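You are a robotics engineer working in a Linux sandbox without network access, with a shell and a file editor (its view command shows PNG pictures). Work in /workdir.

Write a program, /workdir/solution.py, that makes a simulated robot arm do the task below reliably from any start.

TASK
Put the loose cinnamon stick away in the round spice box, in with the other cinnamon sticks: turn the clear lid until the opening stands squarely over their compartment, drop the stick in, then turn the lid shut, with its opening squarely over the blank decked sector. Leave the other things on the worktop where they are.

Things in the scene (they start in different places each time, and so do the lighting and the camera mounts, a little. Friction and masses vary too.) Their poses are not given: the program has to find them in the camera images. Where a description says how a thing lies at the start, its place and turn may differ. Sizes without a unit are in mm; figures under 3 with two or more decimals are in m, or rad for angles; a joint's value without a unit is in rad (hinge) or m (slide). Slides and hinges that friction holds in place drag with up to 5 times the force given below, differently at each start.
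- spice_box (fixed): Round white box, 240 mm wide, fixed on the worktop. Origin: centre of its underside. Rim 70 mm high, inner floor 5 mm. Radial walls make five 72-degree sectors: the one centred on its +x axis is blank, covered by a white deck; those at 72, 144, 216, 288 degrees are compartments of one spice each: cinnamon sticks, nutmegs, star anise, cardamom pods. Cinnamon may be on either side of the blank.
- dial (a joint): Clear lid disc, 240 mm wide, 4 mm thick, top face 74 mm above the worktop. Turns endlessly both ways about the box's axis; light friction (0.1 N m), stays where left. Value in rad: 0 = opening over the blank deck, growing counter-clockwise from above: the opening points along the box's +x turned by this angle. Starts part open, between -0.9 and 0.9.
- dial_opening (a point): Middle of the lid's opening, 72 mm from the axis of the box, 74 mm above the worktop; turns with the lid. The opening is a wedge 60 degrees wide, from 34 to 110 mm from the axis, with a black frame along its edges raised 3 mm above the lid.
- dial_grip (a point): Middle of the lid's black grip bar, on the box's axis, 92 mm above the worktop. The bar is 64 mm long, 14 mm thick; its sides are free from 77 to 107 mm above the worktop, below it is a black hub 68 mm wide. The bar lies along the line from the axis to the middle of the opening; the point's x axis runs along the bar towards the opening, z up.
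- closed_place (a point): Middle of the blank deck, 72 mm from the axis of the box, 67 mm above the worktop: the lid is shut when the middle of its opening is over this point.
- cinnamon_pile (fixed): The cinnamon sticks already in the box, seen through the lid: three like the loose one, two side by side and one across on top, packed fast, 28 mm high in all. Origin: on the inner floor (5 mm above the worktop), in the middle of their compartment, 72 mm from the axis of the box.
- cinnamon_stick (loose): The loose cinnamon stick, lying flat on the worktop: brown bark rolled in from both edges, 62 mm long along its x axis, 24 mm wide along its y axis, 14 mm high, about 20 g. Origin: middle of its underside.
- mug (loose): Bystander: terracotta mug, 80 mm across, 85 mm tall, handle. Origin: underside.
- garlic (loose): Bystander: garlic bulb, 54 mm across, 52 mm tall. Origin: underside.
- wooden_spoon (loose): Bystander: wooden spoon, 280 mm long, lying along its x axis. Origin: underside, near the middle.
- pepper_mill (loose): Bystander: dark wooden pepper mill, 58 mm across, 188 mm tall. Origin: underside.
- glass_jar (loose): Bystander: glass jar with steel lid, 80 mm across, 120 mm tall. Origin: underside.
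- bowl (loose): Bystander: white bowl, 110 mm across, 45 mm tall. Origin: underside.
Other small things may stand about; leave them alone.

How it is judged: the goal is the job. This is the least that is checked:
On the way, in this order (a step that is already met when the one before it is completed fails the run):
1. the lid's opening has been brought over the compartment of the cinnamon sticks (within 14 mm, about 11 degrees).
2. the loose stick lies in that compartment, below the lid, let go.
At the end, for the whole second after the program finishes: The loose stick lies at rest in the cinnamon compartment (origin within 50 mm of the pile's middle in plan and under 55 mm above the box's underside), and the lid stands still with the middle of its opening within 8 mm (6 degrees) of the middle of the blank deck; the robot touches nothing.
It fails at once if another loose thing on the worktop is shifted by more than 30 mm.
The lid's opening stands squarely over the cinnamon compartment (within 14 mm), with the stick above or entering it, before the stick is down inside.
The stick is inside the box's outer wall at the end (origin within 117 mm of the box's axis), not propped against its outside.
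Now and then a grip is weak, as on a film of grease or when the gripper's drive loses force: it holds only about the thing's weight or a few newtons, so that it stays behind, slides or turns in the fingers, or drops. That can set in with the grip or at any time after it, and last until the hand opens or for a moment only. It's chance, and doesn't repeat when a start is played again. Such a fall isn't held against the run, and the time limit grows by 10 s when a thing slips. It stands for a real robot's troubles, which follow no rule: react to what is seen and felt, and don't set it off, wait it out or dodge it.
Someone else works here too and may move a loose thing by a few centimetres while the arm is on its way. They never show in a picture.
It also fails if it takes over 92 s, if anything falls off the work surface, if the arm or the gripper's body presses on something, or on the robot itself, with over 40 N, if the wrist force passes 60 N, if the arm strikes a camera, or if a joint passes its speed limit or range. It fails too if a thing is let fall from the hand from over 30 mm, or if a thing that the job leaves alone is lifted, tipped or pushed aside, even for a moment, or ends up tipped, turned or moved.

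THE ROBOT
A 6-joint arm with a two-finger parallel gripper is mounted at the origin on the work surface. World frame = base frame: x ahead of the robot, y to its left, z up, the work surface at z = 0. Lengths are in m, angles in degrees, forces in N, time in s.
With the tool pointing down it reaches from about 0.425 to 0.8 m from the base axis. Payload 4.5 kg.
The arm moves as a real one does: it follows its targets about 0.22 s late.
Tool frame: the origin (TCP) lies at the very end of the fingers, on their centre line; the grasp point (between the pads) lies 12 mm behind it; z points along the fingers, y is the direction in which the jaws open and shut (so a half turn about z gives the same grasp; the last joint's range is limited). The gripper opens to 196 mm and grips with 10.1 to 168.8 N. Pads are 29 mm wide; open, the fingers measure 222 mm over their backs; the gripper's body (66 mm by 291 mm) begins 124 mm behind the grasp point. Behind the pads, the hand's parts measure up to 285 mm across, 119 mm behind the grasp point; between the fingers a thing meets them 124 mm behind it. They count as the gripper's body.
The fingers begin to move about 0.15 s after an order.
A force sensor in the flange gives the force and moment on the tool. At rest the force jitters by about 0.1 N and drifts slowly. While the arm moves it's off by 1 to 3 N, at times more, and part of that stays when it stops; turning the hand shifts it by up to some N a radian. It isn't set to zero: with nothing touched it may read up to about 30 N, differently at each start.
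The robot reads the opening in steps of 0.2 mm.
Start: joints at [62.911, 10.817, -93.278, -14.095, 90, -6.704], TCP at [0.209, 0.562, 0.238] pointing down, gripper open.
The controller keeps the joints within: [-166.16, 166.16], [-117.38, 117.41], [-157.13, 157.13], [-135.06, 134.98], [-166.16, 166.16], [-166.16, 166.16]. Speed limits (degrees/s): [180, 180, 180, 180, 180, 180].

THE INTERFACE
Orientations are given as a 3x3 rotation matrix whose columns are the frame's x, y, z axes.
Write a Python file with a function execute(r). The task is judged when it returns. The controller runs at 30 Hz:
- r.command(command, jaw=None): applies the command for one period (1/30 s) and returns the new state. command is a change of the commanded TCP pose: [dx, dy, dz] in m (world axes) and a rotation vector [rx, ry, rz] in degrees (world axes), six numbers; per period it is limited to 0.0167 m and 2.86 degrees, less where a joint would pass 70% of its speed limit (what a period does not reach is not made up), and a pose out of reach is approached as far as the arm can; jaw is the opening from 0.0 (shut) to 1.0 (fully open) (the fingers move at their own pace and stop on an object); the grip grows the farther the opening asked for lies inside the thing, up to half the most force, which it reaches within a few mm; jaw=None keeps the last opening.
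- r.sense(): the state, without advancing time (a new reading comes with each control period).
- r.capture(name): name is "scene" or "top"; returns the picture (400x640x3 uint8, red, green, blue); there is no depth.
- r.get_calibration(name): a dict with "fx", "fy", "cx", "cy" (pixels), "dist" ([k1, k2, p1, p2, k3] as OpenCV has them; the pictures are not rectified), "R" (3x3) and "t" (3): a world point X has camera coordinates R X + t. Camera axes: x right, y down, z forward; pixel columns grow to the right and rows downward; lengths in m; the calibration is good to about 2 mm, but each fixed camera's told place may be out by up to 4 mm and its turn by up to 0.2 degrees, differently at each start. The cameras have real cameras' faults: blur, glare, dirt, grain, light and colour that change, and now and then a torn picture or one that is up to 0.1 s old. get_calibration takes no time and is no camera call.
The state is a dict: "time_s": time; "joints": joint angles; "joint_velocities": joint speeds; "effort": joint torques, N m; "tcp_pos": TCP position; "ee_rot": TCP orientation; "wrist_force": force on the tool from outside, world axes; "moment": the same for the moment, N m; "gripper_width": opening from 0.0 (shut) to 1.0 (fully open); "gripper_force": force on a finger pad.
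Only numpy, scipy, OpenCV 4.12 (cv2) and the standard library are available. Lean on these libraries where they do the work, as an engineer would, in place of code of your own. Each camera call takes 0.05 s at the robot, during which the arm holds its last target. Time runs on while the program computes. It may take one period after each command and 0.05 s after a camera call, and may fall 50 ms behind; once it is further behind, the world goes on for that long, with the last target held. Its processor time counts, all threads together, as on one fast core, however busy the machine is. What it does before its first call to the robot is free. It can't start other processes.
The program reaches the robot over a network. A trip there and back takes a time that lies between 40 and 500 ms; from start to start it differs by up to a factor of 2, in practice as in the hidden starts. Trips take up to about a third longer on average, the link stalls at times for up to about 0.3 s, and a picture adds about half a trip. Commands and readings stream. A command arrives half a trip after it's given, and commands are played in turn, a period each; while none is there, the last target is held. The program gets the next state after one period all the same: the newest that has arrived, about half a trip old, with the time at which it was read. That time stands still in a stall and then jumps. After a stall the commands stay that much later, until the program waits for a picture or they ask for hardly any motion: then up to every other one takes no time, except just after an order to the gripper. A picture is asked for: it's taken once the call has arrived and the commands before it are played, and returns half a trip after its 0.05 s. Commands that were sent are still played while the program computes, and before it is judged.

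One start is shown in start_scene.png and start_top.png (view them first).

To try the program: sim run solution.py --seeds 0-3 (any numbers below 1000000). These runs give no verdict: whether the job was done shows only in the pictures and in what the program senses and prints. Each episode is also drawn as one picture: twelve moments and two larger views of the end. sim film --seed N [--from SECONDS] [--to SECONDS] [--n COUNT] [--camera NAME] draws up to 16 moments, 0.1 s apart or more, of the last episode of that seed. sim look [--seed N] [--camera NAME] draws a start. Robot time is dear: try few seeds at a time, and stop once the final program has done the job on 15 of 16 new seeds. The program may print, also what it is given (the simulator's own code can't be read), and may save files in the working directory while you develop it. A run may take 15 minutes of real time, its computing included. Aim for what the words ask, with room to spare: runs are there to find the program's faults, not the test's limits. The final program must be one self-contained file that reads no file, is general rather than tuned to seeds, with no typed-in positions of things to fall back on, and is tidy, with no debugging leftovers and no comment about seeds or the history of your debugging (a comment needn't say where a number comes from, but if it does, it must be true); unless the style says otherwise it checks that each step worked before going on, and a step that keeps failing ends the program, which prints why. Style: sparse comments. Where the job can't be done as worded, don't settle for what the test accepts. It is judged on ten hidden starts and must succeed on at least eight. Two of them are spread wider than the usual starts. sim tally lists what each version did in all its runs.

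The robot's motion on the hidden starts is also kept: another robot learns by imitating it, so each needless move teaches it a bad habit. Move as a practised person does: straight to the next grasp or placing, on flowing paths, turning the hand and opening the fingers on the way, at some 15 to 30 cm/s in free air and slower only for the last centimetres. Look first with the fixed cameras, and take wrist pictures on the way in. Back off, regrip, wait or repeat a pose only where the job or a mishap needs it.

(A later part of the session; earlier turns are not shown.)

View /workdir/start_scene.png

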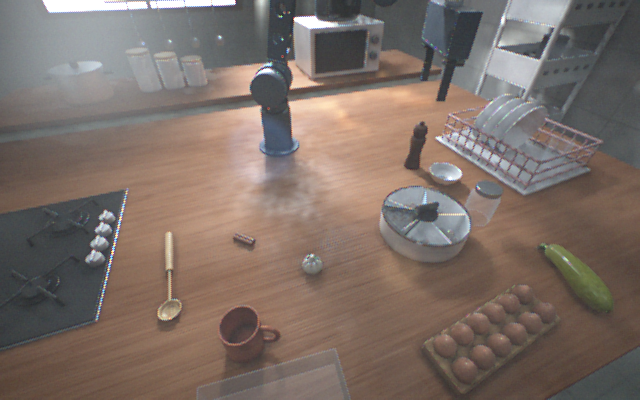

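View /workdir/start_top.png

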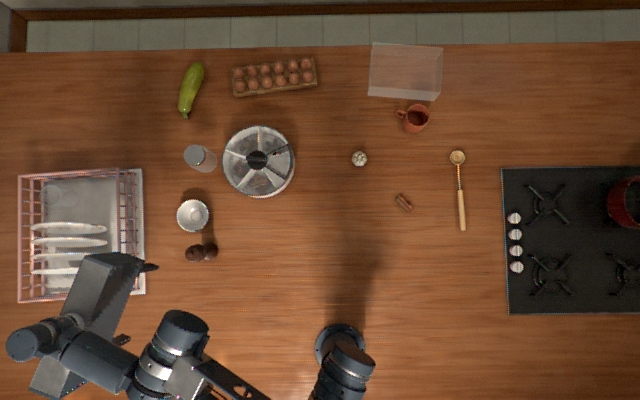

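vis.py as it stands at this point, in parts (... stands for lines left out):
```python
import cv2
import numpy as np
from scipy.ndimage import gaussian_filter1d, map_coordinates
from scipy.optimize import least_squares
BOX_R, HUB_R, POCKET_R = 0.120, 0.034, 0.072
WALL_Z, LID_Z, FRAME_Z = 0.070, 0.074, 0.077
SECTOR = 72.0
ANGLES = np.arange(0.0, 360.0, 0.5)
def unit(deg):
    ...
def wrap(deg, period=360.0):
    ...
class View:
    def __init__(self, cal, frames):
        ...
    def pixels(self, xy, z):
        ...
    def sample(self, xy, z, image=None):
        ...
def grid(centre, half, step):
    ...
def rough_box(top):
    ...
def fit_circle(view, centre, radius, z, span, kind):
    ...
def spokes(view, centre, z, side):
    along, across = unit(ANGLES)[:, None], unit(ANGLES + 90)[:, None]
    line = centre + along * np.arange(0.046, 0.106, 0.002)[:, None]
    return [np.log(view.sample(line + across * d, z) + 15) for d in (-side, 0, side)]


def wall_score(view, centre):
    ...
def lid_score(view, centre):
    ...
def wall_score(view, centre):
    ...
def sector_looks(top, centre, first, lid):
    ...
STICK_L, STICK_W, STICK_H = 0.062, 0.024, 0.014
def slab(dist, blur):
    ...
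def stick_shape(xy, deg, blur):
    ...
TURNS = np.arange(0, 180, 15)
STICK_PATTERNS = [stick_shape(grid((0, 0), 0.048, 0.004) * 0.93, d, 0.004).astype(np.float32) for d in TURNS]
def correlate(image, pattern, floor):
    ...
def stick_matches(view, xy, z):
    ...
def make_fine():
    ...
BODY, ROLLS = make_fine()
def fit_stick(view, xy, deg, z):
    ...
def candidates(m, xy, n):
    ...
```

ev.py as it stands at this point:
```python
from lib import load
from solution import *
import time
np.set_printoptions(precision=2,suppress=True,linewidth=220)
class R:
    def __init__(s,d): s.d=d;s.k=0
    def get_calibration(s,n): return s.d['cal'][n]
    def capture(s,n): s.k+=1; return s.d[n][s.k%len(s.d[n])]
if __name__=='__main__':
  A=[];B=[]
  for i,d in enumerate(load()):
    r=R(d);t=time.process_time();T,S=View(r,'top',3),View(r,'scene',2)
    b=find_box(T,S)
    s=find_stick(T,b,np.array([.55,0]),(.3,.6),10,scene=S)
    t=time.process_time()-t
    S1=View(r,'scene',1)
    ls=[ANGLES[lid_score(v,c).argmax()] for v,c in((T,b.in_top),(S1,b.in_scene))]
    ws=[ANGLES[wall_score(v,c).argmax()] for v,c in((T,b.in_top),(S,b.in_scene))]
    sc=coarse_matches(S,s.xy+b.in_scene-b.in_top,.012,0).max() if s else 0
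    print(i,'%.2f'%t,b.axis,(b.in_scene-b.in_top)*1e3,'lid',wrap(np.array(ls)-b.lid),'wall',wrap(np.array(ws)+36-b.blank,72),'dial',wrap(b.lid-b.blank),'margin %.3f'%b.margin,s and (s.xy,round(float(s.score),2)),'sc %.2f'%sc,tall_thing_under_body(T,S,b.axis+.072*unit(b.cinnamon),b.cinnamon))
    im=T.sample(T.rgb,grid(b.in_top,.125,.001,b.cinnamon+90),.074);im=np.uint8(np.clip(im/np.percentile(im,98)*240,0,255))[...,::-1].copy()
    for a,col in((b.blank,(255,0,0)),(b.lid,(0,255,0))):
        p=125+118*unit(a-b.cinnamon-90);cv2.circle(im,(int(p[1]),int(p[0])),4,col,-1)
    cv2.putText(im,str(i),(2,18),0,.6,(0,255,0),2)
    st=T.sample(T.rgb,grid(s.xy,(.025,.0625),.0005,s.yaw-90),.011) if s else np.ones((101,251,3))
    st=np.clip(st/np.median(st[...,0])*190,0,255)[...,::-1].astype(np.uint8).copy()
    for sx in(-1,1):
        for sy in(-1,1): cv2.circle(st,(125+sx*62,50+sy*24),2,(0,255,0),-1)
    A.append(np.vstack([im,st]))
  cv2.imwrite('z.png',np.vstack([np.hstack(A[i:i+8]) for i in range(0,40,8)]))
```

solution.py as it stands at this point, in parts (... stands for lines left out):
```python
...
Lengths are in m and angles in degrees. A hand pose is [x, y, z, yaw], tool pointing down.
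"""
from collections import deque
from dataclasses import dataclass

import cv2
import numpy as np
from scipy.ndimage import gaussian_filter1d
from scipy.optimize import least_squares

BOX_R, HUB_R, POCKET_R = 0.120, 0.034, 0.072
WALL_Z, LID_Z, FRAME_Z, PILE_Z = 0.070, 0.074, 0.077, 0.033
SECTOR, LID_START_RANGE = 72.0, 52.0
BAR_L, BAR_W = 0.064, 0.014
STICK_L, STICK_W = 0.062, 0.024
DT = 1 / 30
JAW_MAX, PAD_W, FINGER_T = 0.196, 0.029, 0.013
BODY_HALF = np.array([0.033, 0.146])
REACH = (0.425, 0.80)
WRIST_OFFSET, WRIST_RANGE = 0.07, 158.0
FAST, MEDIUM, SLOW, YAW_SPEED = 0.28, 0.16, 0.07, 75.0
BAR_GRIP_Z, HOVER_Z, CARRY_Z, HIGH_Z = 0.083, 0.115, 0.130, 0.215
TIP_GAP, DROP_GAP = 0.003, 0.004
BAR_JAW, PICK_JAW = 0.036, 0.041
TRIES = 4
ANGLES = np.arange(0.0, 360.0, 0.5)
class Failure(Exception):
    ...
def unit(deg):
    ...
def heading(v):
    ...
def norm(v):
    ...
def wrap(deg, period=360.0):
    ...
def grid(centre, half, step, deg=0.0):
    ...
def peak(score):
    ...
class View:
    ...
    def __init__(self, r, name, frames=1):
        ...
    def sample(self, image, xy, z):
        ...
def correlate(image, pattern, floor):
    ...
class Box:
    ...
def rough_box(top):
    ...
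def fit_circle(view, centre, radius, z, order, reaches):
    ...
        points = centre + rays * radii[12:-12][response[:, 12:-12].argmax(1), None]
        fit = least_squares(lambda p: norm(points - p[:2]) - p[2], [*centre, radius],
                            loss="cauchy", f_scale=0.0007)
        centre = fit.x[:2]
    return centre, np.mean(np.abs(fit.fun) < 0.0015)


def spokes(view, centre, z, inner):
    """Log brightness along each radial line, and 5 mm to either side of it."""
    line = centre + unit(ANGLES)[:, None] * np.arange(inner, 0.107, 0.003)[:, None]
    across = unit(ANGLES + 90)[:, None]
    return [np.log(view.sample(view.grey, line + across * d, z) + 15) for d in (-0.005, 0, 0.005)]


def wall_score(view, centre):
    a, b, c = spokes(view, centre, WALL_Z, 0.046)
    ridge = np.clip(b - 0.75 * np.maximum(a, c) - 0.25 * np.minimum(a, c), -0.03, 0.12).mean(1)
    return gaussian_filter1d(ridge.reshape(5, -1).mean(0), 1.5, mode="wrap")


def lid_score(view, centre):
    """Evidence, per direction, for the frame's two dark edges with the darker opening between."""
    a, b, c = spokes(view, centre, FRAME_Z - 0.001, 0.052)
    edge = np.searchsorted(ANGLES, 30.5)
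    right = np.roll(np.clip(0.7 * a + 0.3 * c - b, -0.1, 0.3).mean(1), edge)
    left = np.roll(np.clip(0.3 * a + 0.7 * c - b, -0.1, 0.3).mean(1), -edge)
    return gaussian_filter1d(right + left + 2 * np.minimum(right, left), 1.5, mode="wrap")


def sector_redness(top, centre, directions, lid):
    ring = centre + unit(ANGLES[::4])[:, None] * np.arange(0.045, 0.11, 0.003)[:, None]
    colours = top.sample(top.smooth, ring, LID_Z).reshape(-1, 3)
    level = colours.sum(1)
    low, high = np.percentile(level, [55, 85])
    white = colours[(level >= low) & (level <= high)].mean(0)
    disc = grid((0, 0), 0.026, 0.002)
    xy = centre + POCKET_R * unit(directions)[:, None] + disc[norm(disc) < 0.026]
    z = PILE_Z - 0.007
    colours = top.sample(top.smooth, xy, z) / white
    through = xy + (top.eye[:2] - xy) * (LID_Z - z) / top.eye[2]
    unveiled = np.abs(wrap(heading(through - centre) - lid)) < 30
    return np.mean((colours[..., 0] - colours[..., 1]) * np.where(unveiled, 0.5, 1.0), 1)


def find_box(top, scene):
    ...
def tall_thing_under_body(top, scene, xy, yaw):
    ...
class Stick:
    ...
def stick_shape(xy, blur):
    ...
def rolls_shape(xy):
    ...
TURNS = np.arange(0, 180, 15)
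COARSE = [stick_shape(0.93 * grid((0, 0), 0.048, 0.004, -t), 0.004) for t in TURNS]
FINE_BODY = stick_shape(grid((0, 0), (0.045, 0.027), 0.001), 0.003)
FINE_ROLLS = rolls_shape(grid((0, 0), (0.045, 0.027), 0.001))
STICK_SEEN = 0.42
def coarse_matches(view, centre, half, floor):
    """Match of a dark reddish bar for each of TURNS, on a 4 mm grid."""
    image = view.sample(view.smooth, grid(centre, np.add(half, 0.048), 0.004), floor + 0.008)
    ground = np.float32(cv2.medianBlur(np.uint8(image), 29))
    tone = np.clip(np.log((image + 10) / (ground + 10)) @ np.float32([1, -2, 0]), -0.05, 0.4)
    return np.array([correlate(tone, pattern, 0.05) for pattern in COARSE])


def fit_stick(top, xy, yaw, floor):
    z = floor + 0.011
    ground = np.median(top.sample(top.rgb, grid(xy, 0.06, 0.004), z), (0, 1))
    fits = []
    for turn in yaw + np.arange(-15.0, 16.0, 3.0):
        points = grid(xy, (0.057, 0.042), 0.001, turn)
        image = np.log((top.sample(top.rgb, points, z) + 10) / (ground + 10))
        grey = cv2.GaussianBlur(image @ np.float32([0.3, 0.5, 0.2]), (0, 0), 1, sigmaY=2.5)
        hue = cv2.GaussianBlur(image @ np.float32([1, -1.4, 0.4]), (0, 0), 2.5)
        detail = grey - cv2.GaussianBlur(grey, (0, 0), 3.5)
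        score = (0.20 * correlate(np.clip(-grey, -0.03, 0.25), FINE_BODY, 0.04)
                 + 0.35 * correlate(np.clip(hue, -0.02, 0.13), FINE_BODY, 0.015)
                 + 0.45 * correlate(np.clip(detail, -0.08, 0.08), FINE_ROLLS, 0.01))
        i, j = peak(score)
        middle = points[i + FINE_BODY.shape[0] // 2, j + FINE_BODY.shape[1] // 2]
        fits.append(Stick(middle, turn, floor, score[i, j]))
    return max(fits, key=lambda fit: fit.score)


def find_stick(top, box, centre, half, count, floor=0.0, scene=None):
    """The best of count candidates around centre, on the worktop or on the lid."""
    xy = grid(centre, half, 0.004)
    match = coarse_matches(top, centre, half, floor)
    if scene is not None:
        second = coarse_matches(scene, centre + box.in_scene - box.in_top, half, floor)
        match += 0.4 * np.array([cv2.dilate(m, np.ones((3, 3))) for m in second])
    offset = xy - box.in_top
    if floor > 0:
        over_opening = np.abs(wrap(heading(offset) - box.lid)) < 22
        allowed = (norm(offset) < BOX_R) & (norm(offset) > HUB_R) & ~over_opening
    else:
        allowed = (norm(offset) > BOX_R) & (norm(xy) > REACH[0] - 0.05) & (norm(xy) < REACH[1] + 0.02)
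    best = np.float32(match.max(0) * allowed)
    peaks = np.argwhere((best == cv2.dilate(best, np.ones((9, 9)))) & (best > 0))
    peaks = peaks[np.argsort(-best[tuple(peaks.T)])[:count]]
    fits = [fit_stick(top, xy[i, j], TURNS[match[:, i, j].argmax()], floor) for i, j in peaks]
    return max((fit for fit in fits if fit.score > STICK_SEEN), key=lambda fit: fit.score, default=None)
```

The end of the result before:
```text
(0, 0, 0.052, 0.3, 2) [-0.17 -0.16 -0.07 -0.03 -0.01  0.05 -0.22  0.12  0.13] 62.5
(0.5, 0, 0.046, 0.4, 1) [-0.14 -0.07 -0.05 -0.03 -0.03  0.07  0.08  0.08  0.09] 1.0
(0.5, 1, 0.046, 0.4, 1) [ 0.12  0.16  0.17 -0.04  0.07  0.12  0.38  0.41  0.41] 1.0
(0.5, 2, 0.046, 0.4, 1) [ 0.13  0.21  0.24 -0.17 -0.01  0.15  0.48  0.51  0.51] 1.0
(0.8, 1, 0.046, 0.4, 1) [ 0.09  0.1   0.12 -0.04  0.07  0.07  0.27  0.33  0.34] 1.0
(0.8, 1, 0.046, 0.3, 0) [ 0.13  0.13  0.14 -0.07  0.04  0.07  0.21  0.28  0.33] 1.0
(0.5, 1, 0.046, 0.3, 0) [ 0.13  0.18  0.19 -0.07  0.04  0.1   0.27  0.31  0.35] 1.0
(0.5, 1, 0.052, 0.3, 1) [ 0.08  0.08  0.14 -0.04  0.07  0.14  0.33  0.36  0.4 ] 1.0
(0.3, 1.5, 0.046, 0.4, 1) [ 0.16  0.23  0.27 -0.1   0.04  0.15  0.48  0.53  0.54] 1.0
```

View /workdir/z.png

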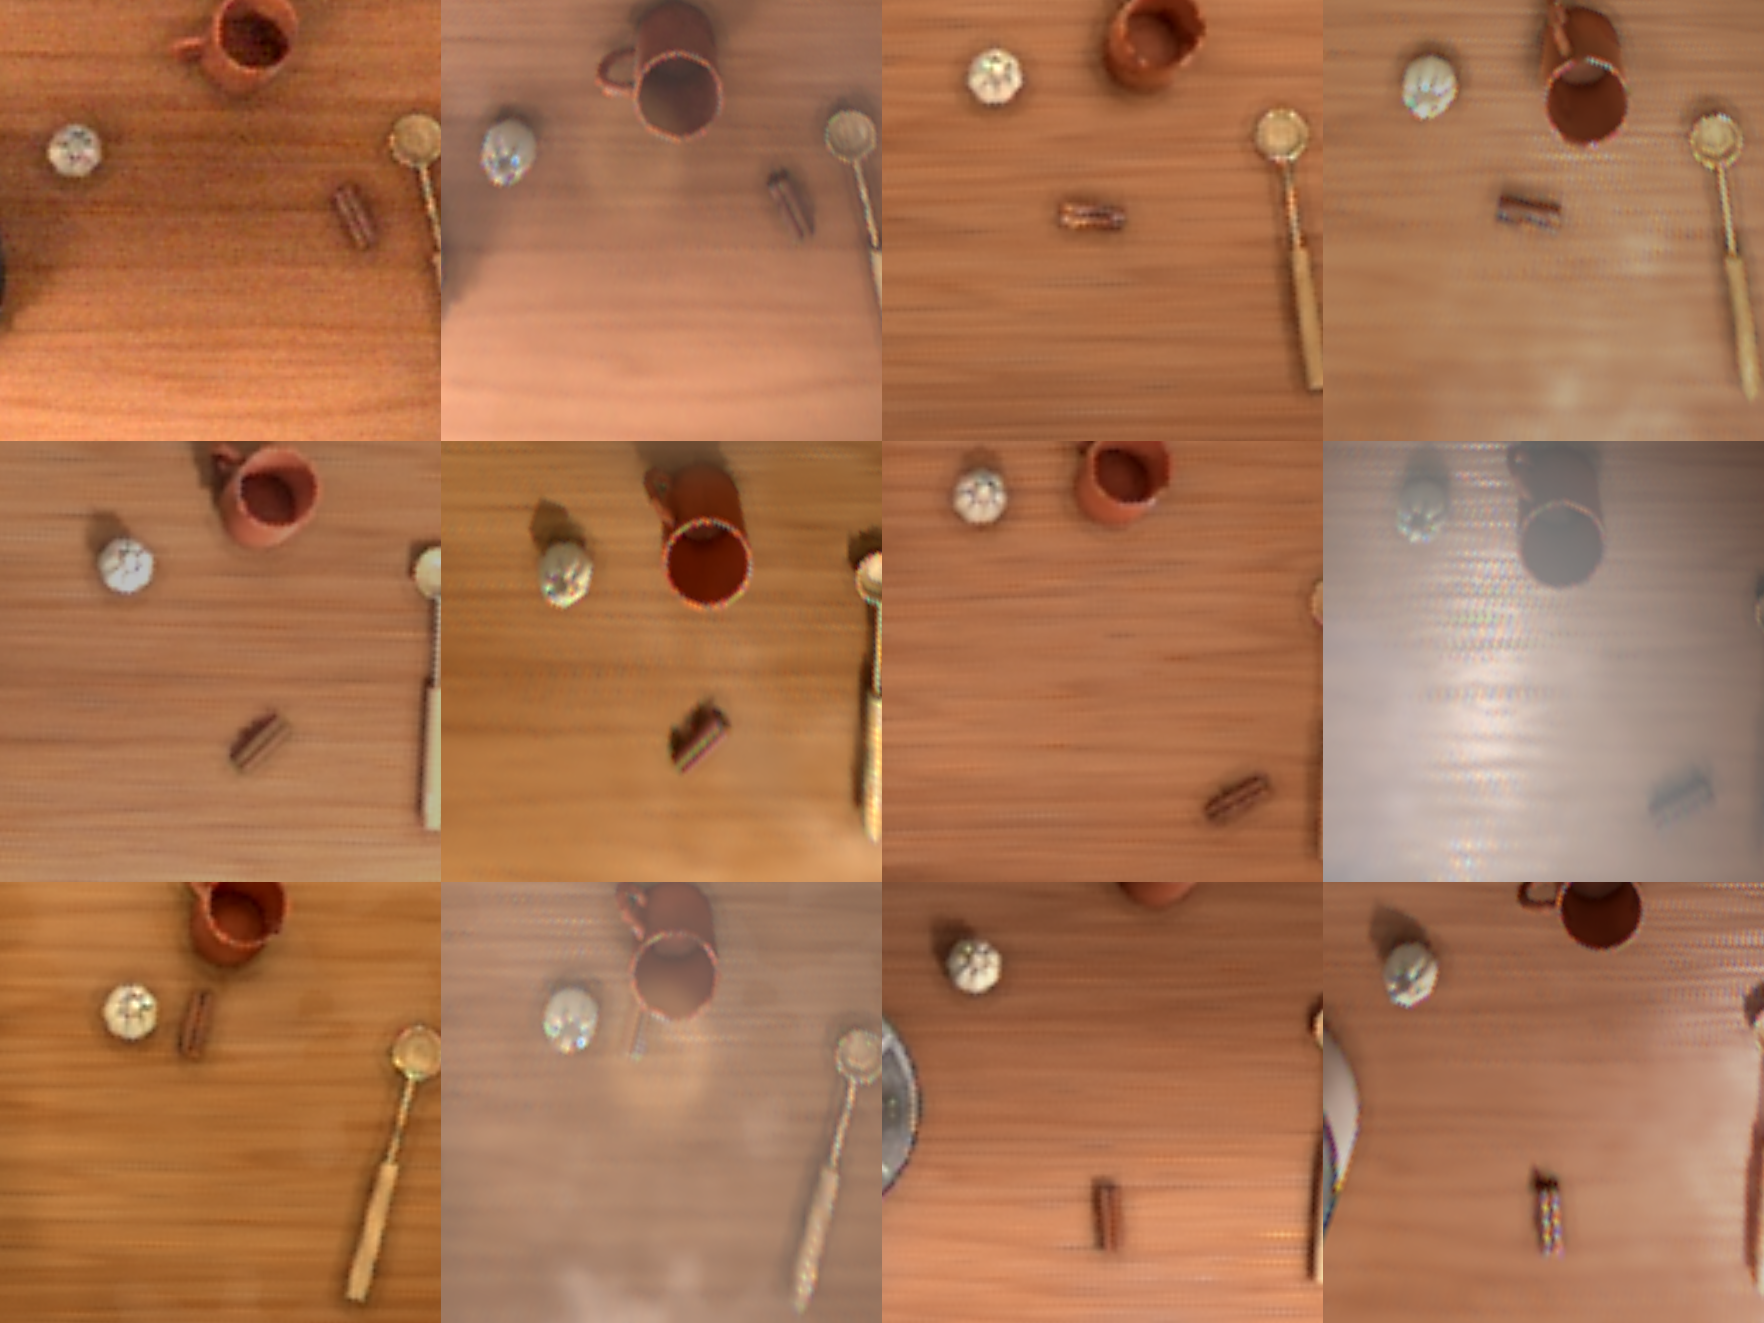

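```bash
cd /workdir; python3 - <<'E'
s=open('solution.py').read()
a=s.index('def lid_score');b=s.index('def sector_redness')
s=s[:a]+'''def lid_score(view, centre):
    """Evidence, per direction, for the black frame: two radial edges and the arc between them."""
    a, b, c = spokes(view, centre, FRAME_Z - 0.001)
    edge = np.searchsorted(ANGLES, 30.5)
    line = 0.4 * np.minimum(a, c) + 0.18 * (a + c) - b
    right = np.roll(np.clip(line + 0.24 * a, -0.1, 0.4).mean(1), edge)
    left = np.roll(np.clip(line + 0.24 * c, -0.1, 0.4).mean(1), -edge)
    ring = centre + unit(ANGLES)[:, None] * np.array([[0.110], [0.112], [0.114]])
    rim = np.log(view.sample(view.grey, ring, FRAME_Z) + 15).mean(1)
    arc = uniform_filter1d(np.clip(np.median(rim) - rim, -0.1, 0.5), 2 * edge + 1, mode="wrap")
    return gaussian_filter1d(right + left + np.minimum(right, left) + 1.3 * arc, 1.5, mode="wrap")


'''+s[b:]
s=s.replace('import gaussian_filter1d','import gaussian_filter1d, uniform_filter1d').replace('centre, z, inner)','centre, z)').replace('np.arange(inner,','np.arange(0.046,').replace('WALL_Z, 0.046)','WALL_Z)')
a=s.index('def fit_stick')
s=s[:a]+'''def fit_stick(top, xy, yaw, floor):
    z = floor + 0.011
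    around = top.sample(top.smooth, grid(xy, (0.062, 0.048), 0.003, yaw), z)
    ground = np.median(around, (0, 1))
    border = np.abs(np.log((around + 10) / (ground + 10))).max(2)[SURROUND]
    clutter = np.mean(border > 0.25)
    fits = []
    for turn in yaw + np.arange(-15.0, 16.0, 3.0):
        points = grid(xy, (0.057, 0.042), 0.001, turn)
        image = np.log((top.sample(top.rgb, points, z) + 10) / (ground + 10))
        grey = cv2.GaussianBlur(image @ np.float32([0.3, 0.5, 0.2]), (0, 0), 1, sigmaY=2.5)
        hue = cv2.GaussianBlur(image @ np.float32([1, -1.4, 0.4]), (0, 0), 2.5)
        detail = grey - cv2.GaussianBlur(grey, (0, 0), 3.5)
        parts=(correlate(np.clip(-grey, -0.03, 0.2), FINE_BODY, 0.04),correlate(np.clip(hue, -0.02, 0.1), FINE_BODY, 0.015),correlate(np.clip(detail, -0.06, 0.06), FINE_ROLLS, 0.01))
        score = W[0]*parts[0]+W[1]*parts[1]+W[2]*parts[2]
        i, j = peak(score)
        middle = points[i + FINE_BODY.shape[0] // 2, j + FINE_BODY.shape[1] // 2]
        fits.append(Stick(middle, turn, floor, score[i, j]));fits[-1].f=np.array([p[i,j] for p in parts]+[clutter])
    return max(fits, key=lambda fit: fit.score)
W=(.15,.2,.65)
SURROUND=np.any(np.abs(grid((0,0),(0.062, 0.048), 0.003))>(0.048,0.032),-1)

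'''+s[s.index('def find_stick'):]
s=s.replace('''    return max((fit for fit in fits if fit.score > STICK_SEEN), key=lambda fit: fit.score, default=None)''','''    for n,(fit,(i,j)) in enumerate(zip(fits,peaks)):
        fit.f=np.r_[fit.f,best[i,j],n]; fit.score+=.5*best[i,j]-.5*fit.f[3]
    fits.sort(key=lambda f:-f.score); fits[0].next=fits[1]
    return fits[0]''')
open('solution.py','w').write(s)
e=open('ev.py').read()
a=e.index("    print(i,");b=e.index("    im=T.sample")
e=e[:a]+"    print(i,'%.3f'%b.margin,s.xy,'%.2f'%s.score,s.f,'|',s.next.xy,'%.2f'%s.next.score,s.next.f)\n"+e[b:]
e=e.replace("np.vstack([im,st])","st").replace("(.025,.0625),.0005","(.03,.05),.0004").replace("125+sx*62,50+sy*24","125+sx*77,75+sy*30")
open('ev.py','w').write(e)
E
OMP_NUM_THREADS=1 python3 ev.py
```

View /workdir/z.png

```text
0 0.048 [ 0.5  -0.17] 1.02 [0.24 0.59 0.65 0.   0.88 1.  ] | [ 0.42 -0.45] 0.63 [0.41 0.24 0.31 0.05 0.68 8.  ]
1 0.077 [ 0.48 -0.19] 1.29 [0.61 0.85 0.66 0.   1.2  0.  ] | [ 0.75 -0.01] 0.64 [0.38 0.44 0.18 0.   0.76 4.  ]
2 0.108 [ 0.61 -0.24] 1.06 [0.47 0.53 0.64 0.01 0.95 0.  ] | [ 0.67 -0.09] 0.67 [0.4  0.45 0.22 0.15 0.91 2.  ]
3 0.100 [ 0.51 -0.36] 1.18 [0.45 0.34 0.7  0.   1.18 0.  ] | [ 0.67 -0.15] 0.66 [0.57 0.41 0.21 0.14 0.85 2.  ]
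4 0.050 [ 0.58 -0.1 ] 0.94 [0.22 0.65 0.68 0.24 0.91 3.  ] | [ 0.51 -0.46] 0.68 [0.53 0.58 0.27 0.18 0.8  5.  ]
5 0.105 [ 0.48 -0.25] 1.31 [0.39 0.78 0.8  0.   1.16 0.  ] | [ 0.25 -0.32] 0.61 [0.32 0.11 0.31 0.   0.68 5.  ]
6 0.075 [ 0.54 -0.35] 1.17 [0.39 0.61 0.66 0.   1.13 0.  ] | [ 0.4  -0.46] 0.70 [0.33 0.12 0.33 0.06 0.89 2.  ]
7 0.074 [ 0.59 -0.34] 1.35 [0.57 0.81 0.78 0.   1.18 0.  ] | [ 0.73 -0.21] 0.57 [0.44 0.53 0.19 0.17 0.73 6.  ]
8 0.056 [ 0.38 -0.26] 1.08 [0.45 0.57 0.52 0.   1.13 0.  ] | [0.69 0.27] 0.61 [0.52 0.53 0.1  0.   0.72 8.  ]
9 0.037 [ 0.44 -0.26] 1.07 [0.08 0.43 0.73 0.   0.99 0.  ] | [ 0.7  -0.13] 0.62 [0.45 0.1  0.27 0.15 0.86 2.  ]
10 0.090 [ 0.46 -0.13] 1.26 [0.59 0.81 0.71 0.   1.09 0.  ] | [0.36 0.42] 0.65 [0.59 0.64 0.19 0.17 0.79 2.  ]
11 0.037 [ 0.61 -0.09] 1.06 [-0.05  0.72  0.73  0.12  1.02  1.  ] | [ 0.39 -0.45] 0.74 [0.48 0.52 0.33 0.1  0.81 6.  ]
12 0.055 [ 0.46 -0.35] 1.20 [0.57 0.8  0.58 0.   1.15 0.  ] | [ 0.64 -0.47] 0.67 [0.43 0.58 0.18 0.06 0.82 5.  ]
13 0.080 [ 0.44 -0.16] 1.07 [0.53 0.08 0.75 0.01 0.98 0.  ] | [ 0.78 -0.29] 0.56 [0.36 0.44 0.16 0.08 0.71 9.  ]
14 0.085 [ 0.58 -0.26] 1.07 [0.48 0.6  0.7  0.02 0.86 0.  ] | [ 0.7  -0.29] 0.65 [0.38 0.37 0.28 0.11 0.78 2.  ]
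15 0.120 [ 0.58 -0.1 ] 1.01 [0.1  0.53 0.75 0.09 0.89 1.  ] | [ 0.75 -0.29] 0.66 [0.46 0.34 0.2  0.05 0.84 4.  ]
16 0.074 [ 0.57 -0.35] 1.24 [0.66 0.79 0.65 0.02 1.15 0.  ] | [ 0.7  -0.39] 0.68 [0.13 0.3  0.34 0.   0.76 9.  ]
17 0.100 [ 0.64 -0.21] 1.22 [0.46 0.55 0.78 0.   1.08 0.  ] | [ 0.71 -0.11] 0.70 [0.56 0.53 0.15 0.14 0.97 1.  ]
18 0.082 [ 0.39 -0.32] 1.28 [0.36 0.75 0.73 0.   1.2  0.  ] | [0.36 0.39] 0.65 [0.67 0.75 0.07 0.14 0.85 2.  ]
19 0.135 [ 0.74 -0.27] 0.64 [0.36 0.4  0.21 0.14 0.88 2.  ] | [0.7  0.26] 0.62 [0.48 0.49 0.13 0.02 0.75 7.  ]
20 0.078 [ 0.4 -0.2] 1.32 [0.58 0.78 0.75 0.   1.17 0.  ] | [0.79 0.1 ] 0.64 [0.58 0.42 0.12 0.   0.78 7.  ]
21 0.077 [ 0.4  -0.35] 1.14 [0.62 0.79 0.66 0.   0.93 0.  ] | [ 0.43 -0.42] 0.61 [0.43 0.29 0.26 0.06 0.68 8.  ]
22 0.076 [ 0.42 -0.23] 1.11 [0.63 0.83 0.45 0.   1.13 0.  ] | [ 0.7  -0.06] 0.72 [0.53 0.48 0.19 0.14 0.99 1.  ]
23 0.044 [ 0.53 -0.25] 1.26 [0.37 0.7  0.8  0.   1.1  0.  ] | [ 0.47 -0.41] 0.65 [0.4  0.29 0.28 0.05 0.75 8.  ]
24 0.083 [ 0.61 -0.33] 1.22 [0.52 0.81 0.71 0.   1.02 0.  ] | [0.73 0.31] 0.62 [0.41 0.29 0.16 0.   0.8  6.  ]
25 0.070 [ 0.42 -0.27] 1.24 [0.62 0.75 0.71 0.   1.08 0.  ] | [0.72 0.3 ] 0.60 [0.4  0.49 0.17 0.   0.66 7.  ]
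26 0.106 [ 0.55 -0.2 ] 1.27 [0.64 0.78 0.68 0.   1.16 0.  ] | [ 0.76 -0.06] 0.71 [0.3  0.37 0.39 0.   0.69 9.  ]
27 0.048 [ 0.54 -0.22] 0.82 [0.32 0.53 0.29 0.   0.94 0.  ] | [ 0.47 -0.4 ] 0.70 [0.46 0.4  0.26 0.07 0.85 2.  ]
28 0.075 [ 0.62 -0.2 ] 0.99 [0.54 0.87 0.69 0.21 0.77 2.  ] | [ 0.47 -0.26] 0.67 [0.33 0.23 0.37 0.   0.67 7.  ]
29 0.063 [ 0.58 -0.26] 1.27 [0.57 0.79 0.72 0.   1.13 0.  ] | [ 0.57 -0.09] 0.76 [0.49 0.51 0.32 0.   0.75 8.  ]
30 0.080 [ 0.44 -0.18] 1.26 [0.67 0.84 0.66 0.   1.12 0.  ] | [ 0.68 -0.11] 0.67 [0.58 0.31 0.18 0.15 0.95 2.  ]
31 0.084 [ 0.55 -0.25] 0.98 [0.34 0.18 0.65 0.   0.95 0.  ] | [0.39 0.04] 0.62 [0.37 0.46 0.18 0.01 0.72 7.  ]
32 0.073 [ 0.52 -0.31] 1.26 [0.53 0.72 0.7  0.   1.16 0.  ] | [ 0.77 -0.29] 0.59 [0.42 0.46 0.15 0.07 0.75 5.  ]
33 0.081 [ 0.53 -0.2 ] 1.26 [0.65 0.8  0.66 0.   1.14 0.  ] | [ 0.49 -0.45] 0.66 [0.4  0.19 0.29 0.04 0.79 4.  ]
34 0.062 [ 0.48 -0.27] 1.24 [0.6  0.86 0.65 0.   1.11 0.  ] | [0.28 0.51] 0.69 [0.47 0.26 0.29 0.   0.76 7.  ]
35 0.103 [ 0.41 -0.17] 1.20 [0.53 0.79 0.72 0.13 1.12 0.  ] | [0.81 0.14] 0.68 [0.59 0.52 0.13 0.   0.8  4.  ]
36 0.089 [ 0.35 -0.35] 1.27 [0.59 0.81 0.67 0.   1.17 0.  ] | [ 0.5  -0.17] 0.72 [0.13 0.3  0.39 0.   0.77 6.  ]
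37 0.097 [ 0.46 -0.26] 1.12 [0.51 0.15 0.65 0.   1.18 0.  ] | [ 0.66 -0.09] 0.66 [0.54 0.27 0.15 0.14 1.   1.  ]
38 0.102 [ 0.47 -0.4 ] 1.08 [0.52 0.77 0.73 0.21 0.96 2.  ] | [ 0.7  -0.16] 0.66 [0.54 0.4  0.14 0.14 0.95 3.  ]
39 0.037 [ 0.42 -0.34] 1.32 [0.57 0.79 0.73 0.   1.2  0.  ] | [ 0.76 -0.26] 0.73 [0.38 0.55 0.13 0.   0.96 1.  ]
```

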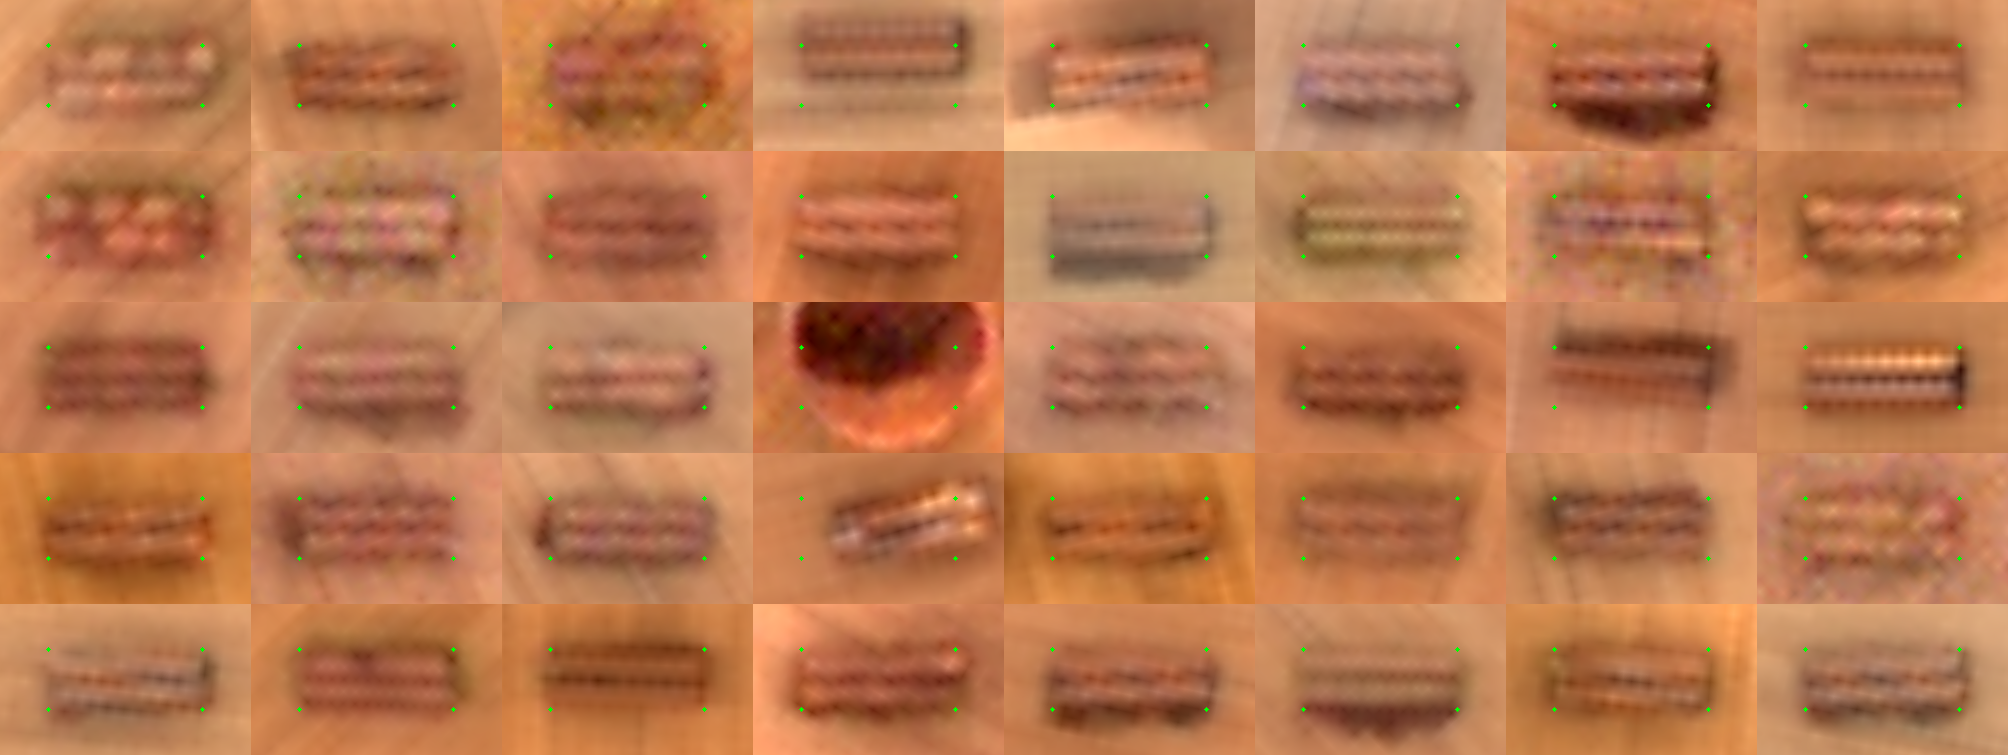

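```bash
cd /workdir; python3 - <<'E'
s=open('solution.py').read()
a=s.index('def fit_stick')
s=s[:a]+'''def fit_stick(top, xy, turns, floor):
    z = floor + 0.011
    ground = np.median(top.sample(top.smooth, grid(xy, 0.06, 0.004), z), (0, 1))
    fits = []
    for turn in turns:
        points = grid(xy, (0.060, 0.041), 0.001, turn)
        image = np.log((top.sample(top.rgb, points, z) + 10) / (ground + 10))
        grey = cv2.GaussianBlur(image @ np.float32([0.3, 0.5, 0.2]), (0, 0), 1, sigmaY=2.5)
        hue = cv2.GaussianBlur(image @ np.float32([1, -1.4, 0.4]), (0, 0), 2.5)
        detail = np.clip(grey - cv2.GaussianBlur(grey, (0, 0), 3.5), -0.06, 0.06)
        texture = cv2.GaussianBlur(np.abs(detail), (0, 0), 2)
        score = (0.12 * correlate(np.clip(-grey, -0.03, 0.2), FINE_BODY, 0.04)
                 + 0.22 * correlate(np.clip(hue, -0.02, 0.1), FINE_BODY, 0.015)
                 + 0.18 * correlate(texture, FINE_BODY, 0.004)
                 + 0.48 * correlate(detail, FINE_ROLLS, 0.01))
        i, j = peak(score)
        middle = points[i + FINE_BODY.shape[0] // 2, j + FINE_BODY.shape[1] // 2]
        fits.append(Stick(middle, turn, floor, score[i, j]))
    return max(fits, key=lambda fit: fit.score)


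'''+s[s.index('def find_stick'):s.index('    fits = [fit_stick(top, xy[i, j]')]+'''    if not len(peaks):
        return None
    fits = [fit_stick(top, xy[i, j], TURNS[match[:, i, j].argmax()] + np.arange(-24, 25, 8), floor)
            for i, j in peaks]
    rough = fits[np.argmax([fit.score for fit in fits] + 0.3 * best[tuple(peaks.T)])]
    stick = fit_stick(top, rough.xy, rough.yaw + np.arange(-8, 9, 2), floor)
    stick.f=np.array([f.score for f in fits]);stick.c=best[tuple(peaks.T)]
    return stick
'''
open('solution.py','w').write(s)
e=open('ev.py').read()
a=e.index("    print(i,");b=e.index("    im=T.sample")
e=e[:a]+"    print(i,'%.2f'%t,s.xy,'%.2f'%s.score,s.f.argmax(),np.sort(s.f)[-3:],s.c[s.f.argmax()],s.c[-1])\n"+e[b:]
open('ev.py','w').write(e)
E
OMP_NUM_THREADS=1 python3 ev.py; python3 - <<'E'
from ev import *
r=R(load()[19]);T,S=View(r,'top',3),View(r,'scene',2)
for V in(T,S):
  m=coarse_matches(V,(.54,-.355),.02,0);print(m.max(),peak(m))
print(fit_stick(T,np.array([.545,-.355]),np.arange(0,40,4),0))
E
```

View /workdir/z.png

```text
0 0.42 [ 0.51 -0.17] 0.60 1 [0.22 0.23 0.6 ] 0.87889254 0.66748
1 0.40 [ 0.48 -0.19] 0.71 0 [0.28 0.28 0.69] 1.1975698 0.66935414
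2 0.41 [ 0.61 -0.24] 0.58 0 [0.25 0.29 0.57] 0.9502683 0.6860204
3 0.40 [ 0.51 -0.36] 0.59 0 [0.25 0.27 0.59] 1.177062 0.7416688
4 0.40 [ 0.58 -0.1 ] 0.62 3 [0.24 0.3  0.64] 0.9078854 0.7374228
5 0.39 [ 0.48 -0.25] 0.73 0 [0.25 0.25 0.71] 1.1575439 0.6221254
6 0.40 [ 0.54 -0.35] 0.60 0 [0.28 0.3  0.56] 1.1257812 0.7659595
7 0.39 [ 0.59 -0.34] 0.77 0 [0.26 0.29 0.77] 1.1788036 0.6873641
8 0.40 [ 0.38 -0.26] 0.53 0 [0.22 0.24 0.53] 1.1279392 0.71102786
9 0.40 [ 0.44 -0.26] 0.58 0 [0.28 0.33 0.56] 0.9906137 0.6810423
10 0.41 [ 0.46 -0.13] 0.72 0 [0.27 0.33 0.72] 1.09209 0.6770857
11 0.41 [ 0.61 -0.09] 0.64 1 [0.27 0.35 0.56] 1.024451 0.7829712
12 0.39 [ 0.46 -0.35] 0.60 0 [0.24 0.27 0.57] 1.1485429 0.6685405
13 0.39 [ 0.44 -0.16] 0.58 0 [0.24 0.3  0.59] 0.9787539 0.7079184
14 0.44 [ 0.58 -0.26] 0.67 0 [0.27 0.28 0.67] 0.86257243 0.6774427
15 0.41 [ 0.58 -0.1 ] 0.63 1 [0.25 0.31 0.61] 0.8916124 0.76851034
16 0.40 [ 0.57 -0.35] 0.69 0 [0.27 0.29 0.69] 1.1471797 0.7613935
17 0.41 [ 0.64 -0.21] 0.69 0 [0.28 0.35 0.65] 1.0752923 0.67739403
18 0.39 [ 0.39 -0.32] 0.70 0 [0.28 0.31 0.67] 1.2048213 0.70757735
19 0.42 [ 0.73 -0.28] 0.31 2 [0.24 0.27 0.29] 0.8790103 0.7166755
20 0.40 [ 0.4 -0.2] 0.74 0 [0.22 0.24 0.73] 1.1707792 0.72582304
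21 0.41 [ 0.4  -0.36] 0.69 0 [0.24 0.29 0.68] 0.9291722 0.67371315
22 0.43 [ 0.43 -0.23] 0.56 0 [0.29 0.29 0.54] 1.1252995 0.8084177
23 0.44 [ 0.53 -0.25] 0.74 0 [0.27 0.29 0.74] 1.0992557 0.75038546
24 0.45 [ 0.61 -0.33] 0.72 0 [0.23 0.26 0.69] 1.0244443 0.74033666
25 0.46 [ 0.42 -0.27] 0.72 0 [0.28 0.29 0.73] 1.077861 0.6171411
26 0.43 [ 0.55 -0.2 ] 0.71 0 [0.23 0.34 0.71] 1.1645296 0.68938076
27 0.43 [ 0.54 -0.21] 0.59 0 [0.27 0.39 0.58] 0.9440173 0.69679475
28 0.43 [ 0.62 -0.19] 0.72 2 [0.27 0.29 0.72] 0.7694408 0.6595678
29 0.43 [ 0.58 -0.26] 0.71 0 [0.35 0.36 0.7 ] 1.1256725 0.72321963
30 0.44 [ 0.44 -0.18] 0.71 0 [0.24 0.3  0.71] 1.123578 0.75159556
31 0.44 [ 0.55 -0.25] 0.52 0 [0.26 0.29 0.52] 0.94594574 0.686876
32 0.41 [ 0.52 -0.31] 0.70 0 [0.22 0.33 0.7 ] 1.1569803 0.70481193
33 0.43 [ 0.53 -0.2 ] 0.72 0 [0.25 0.26 0.71] 1.1424726 0.7375035
34 0.42 [ 0.48 -0.27] 0.71 0 [0.29 0.29 0.71] 1.1085603 0.7522871
35 0.40 [ 0.41 -0.17] 0.71 0 [0.28 0.3  0.71] 1.1212001 0.6731076
36 0.39 [ 0.35 -0.35] 0.67 0 [0.3  0.32 0.66] 1.1746824 0.7354485
37 0.40 [ 0.46 -0.26] 0.52 0 [0.29 0.33 0.52] 1.1753137 0.83916
38 0.40 [ 0.47 -0.4 ] 0.73 2 [0.23 0.24 0.73] 0.95891035 0.7257693
39 0.40 [ 0.42 -0.34] 0.72 0 [0.25 0.32 0.72] 1.1950034 0.69318265
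0.48818874 (np.int64(4), np.int64(10), np.int64(4))
0.6056531 (np.int64(2), np.int64(10), np.int64(6))
Stick(xy=array([ 0.55, -0.35]), yaw=np.int64(24), floor=0, score=np.float32(0.52934533))
```

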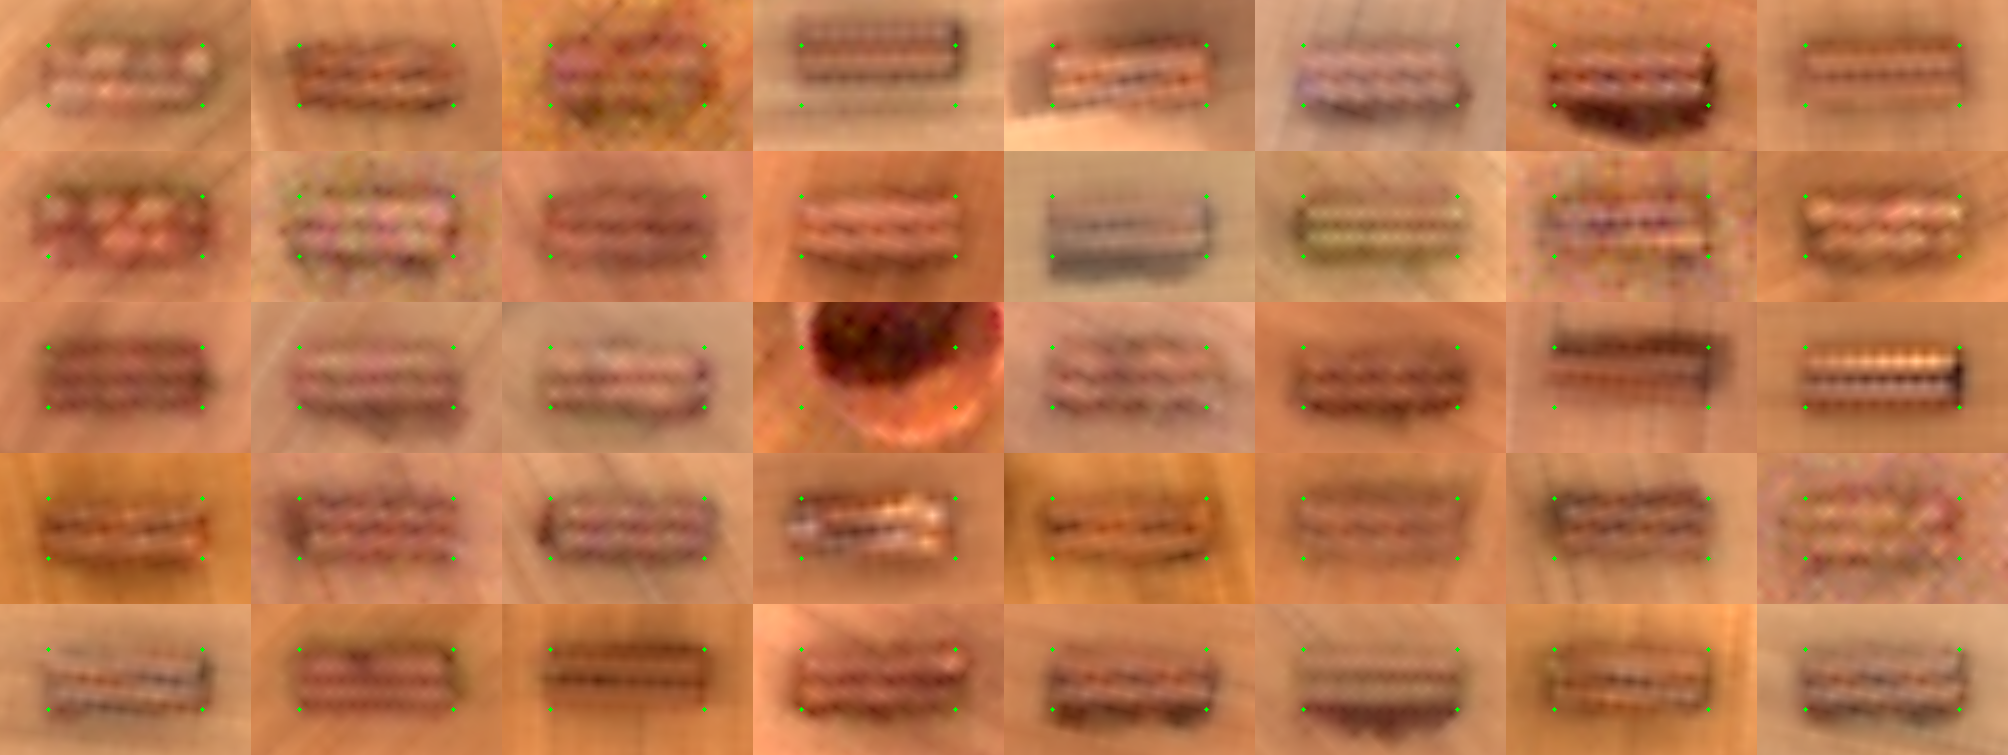

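```bash
cd /workdir; python3 - <<'E'
s=open('solution.py').read()
s=s.replace('''        detail = np.clip(grey - cv2.GaussianBlur(grey, (0, 0), 3.5), -0.06, 0.06)
''','''        ridges, grooves = (cv2.morphologyEx(grey, op, np.ones((1, 11)))
                           for op in (cv2.MORPH_TOPHAT, cv2.MORPH_BLACKHAT))
        detail = np.clip(ridges - grooves, -0.14, 0.14)
''').replace('FINE_BODY, 0.004)','FINE_BODY, 0.008)').replace('FINE_ROLLS, 0.01)','FINE_ROLLS, 0.02)')
s=s.replace('[1, -2, 0]','[0.8, -2, 0.4]').replace('-0.05, 0.4)\n    return np.array([correlate(tone, pattern, 0.05)','-0.04, 0.3)\n    return np.array([correlate(tone, pattern, 0.04)')
open('solution.py','w').write(s)
E
OMP_NUM_THREADS=1 python3 ev.py
```

View /workdir/z.png

```text
0 0.43 [ 0.51 -0.17] 0.64 0 [0.22 0.22 0.63] 0.9436339 0.6861994
1 0.41 [ 0.48 -0.19] 0.71 0 [0.23 0.27 0.68] 1.1858065 0.70247877
2 0.42 [ 0.61 -0.24] 0.65 0 [0.34 0.35 0.65] 0.97156954 0.7325034
3 0.39 [ 0.5  -0.36] 0.61 0 [0.23 0.25 0.62] 1.1558504 0.7430313
4 0.39 [ 0.58 -0.1 ] 0.65 3 [0.24 0.28 0.67] 0.9368892 0.76766217
5 0.40 [ 0.48 -0.25] 0.75 0 [0.27 0.29 0.74] 1.1475303 0.6402495
6 0.41 [ 0.54 -0.35] 0.65 0 [0.23 0.24 0.61] 1.1200209 0.7246351
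7 0.41 [ 0.59 -0.34] 0.76 0 [0.23 0.33 0.76] 1.1714141 0.6915103
8 0.39 [ 0.38 -0.26] 0.57 0 [0.23 0.24 0.57] 1.1241608 0.70450735
9 0.40 [ 0.44 -0.26] 0.60 0 [0.32 0.33 0.58] 0.9985899 0.67356825
10 0.40 [ 0.46 -0.14] 0.71 0 [0.26 0.36 0.72] 1.0783556 0.7066747
11 0.43 [ 0.61 -0.09] 0.64 0 [0.28 0.33 0.63] 1.0399101 0.75340647
12 0.43 [ 0.46 -0.35] 0.61 0 [0.23 0.25 0.58] 1.1603451 0.6942976
13 0.41 [ 0.44 -0.16] 0.64 0 [0.2  0.34 0.64] 0.9145489 0.6817745
14 0.43 [ 0.58 -0.26] 0.71 0 [0.28 0.33 0.71] 0.86960995 0.685818
15 0.43 [ 0.58 -0.1 ] 0.65 0 [0.29 0.3  0.63] 0.8973209 0.756624
16 0.43 [ 0.57 -0.35] 0.74 0 [0.24 0.33 0.74] 1.1280704 0.76863515
17 0.42 [ 0.64 -0.21] 0.71 0 [0.25 0.29 0.67] 1.0563108 0.6992233
18 0.41 [ 0.39 -0.32] 0.69 0 [0.22 0.27 0.67] 1.1883472 0.7262819
19 0.43 [ 0.54 -0.35] 0.56 3 [0.29 0.35 0.53] 0.81308734 0.7113681
20 0.42 [ 0.4 -0.2] 0.77 0 [0.26 0.27 0.75] 1.1546438 0.7323631
21 0.42 [ 0.4  -0.35] 0.67 0 [0.22 0.23 0.66] 0.95981395 0.6680994
22 0.37 [ 0.42 -0.23] 0.64 0 [0.26 0.26 0.6 ] 1.1179926 0.81026983
23 0.39 [ 0.53 -0.25] 0.76 0 [0.25 0.27 0.76] 1.1372585 0.7497331
24 0.42 [ 0.61 -0.33] 0.70 0 [0.23 0.26 0.68] 1.0795898 0.7459612
25 0.45 [ 0.42 -0.27] 0.79 0 [0.25 0.36 0.79] 1.0805699 0.6484916
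26 0.44 [ 0.55 -0.2 ] 0.73 0 [0.22 0.27 0.73] 1.1648875 0.70337266
27 0.44 [ 0.54 -0.21] 0.58 0 [0.24 0.36 0.58] 0.9920866 0.72746366
28 0.44 [ 0.62 -0.2 ] 0.70 1 [0.25 0.27 0.69] 0.81015843 0.65480584
29 0.43 [ 0.58 -0.26] 0.74 0 [0.31 0.36 0.73] 1.1605594 0.7298341
30 0.44 [ 0.44 -0.18] 0.75 0 [0.24 0.27 0.75] 1.118617 0.6899414
31 0.45 [ 0.55 -0.25] 0.56 0 [0.28 0.29 0.56] 0.8785461 0.7049408
32 0.44 [ 0.52 -0.31] 0.71 0 [0.22 0.22 0.71] 1.1532049 0.7249181
33 0.46 [ 0.53 -0.2 ] 0.78 0 [0.23 0.24 0.77] 1.1378548 0.7153531
34 0.42 [ 0.48 -0.27] 0.66 0 [0.27 0.27 0.65] 1.1007929 0.7510143
35 0.43 [ 0.41 -0.17] 0.70 0 [0.23 0.28 0.7 ] 1.1019433 0.7032713
36 0.41 [ 0.35 -0.35] 0.65 0 [0.25 0.33 0.65] 1.1613212 0.73375833
37 0.41 [ 0.47 -0.25] 0.52 0 [0.23 0.27 0.52] 1.1552824 0.8411564
38 0.43 [ 0.47 -0.4 ] 0.76 0 [0.19 0.22 0.76] 1.0281029 0.7275824
39 0.44 [ 0.42 -0.34] 0.71 0 [0.25 0.27 0.7 ] 1.1806017 0.7113618
```

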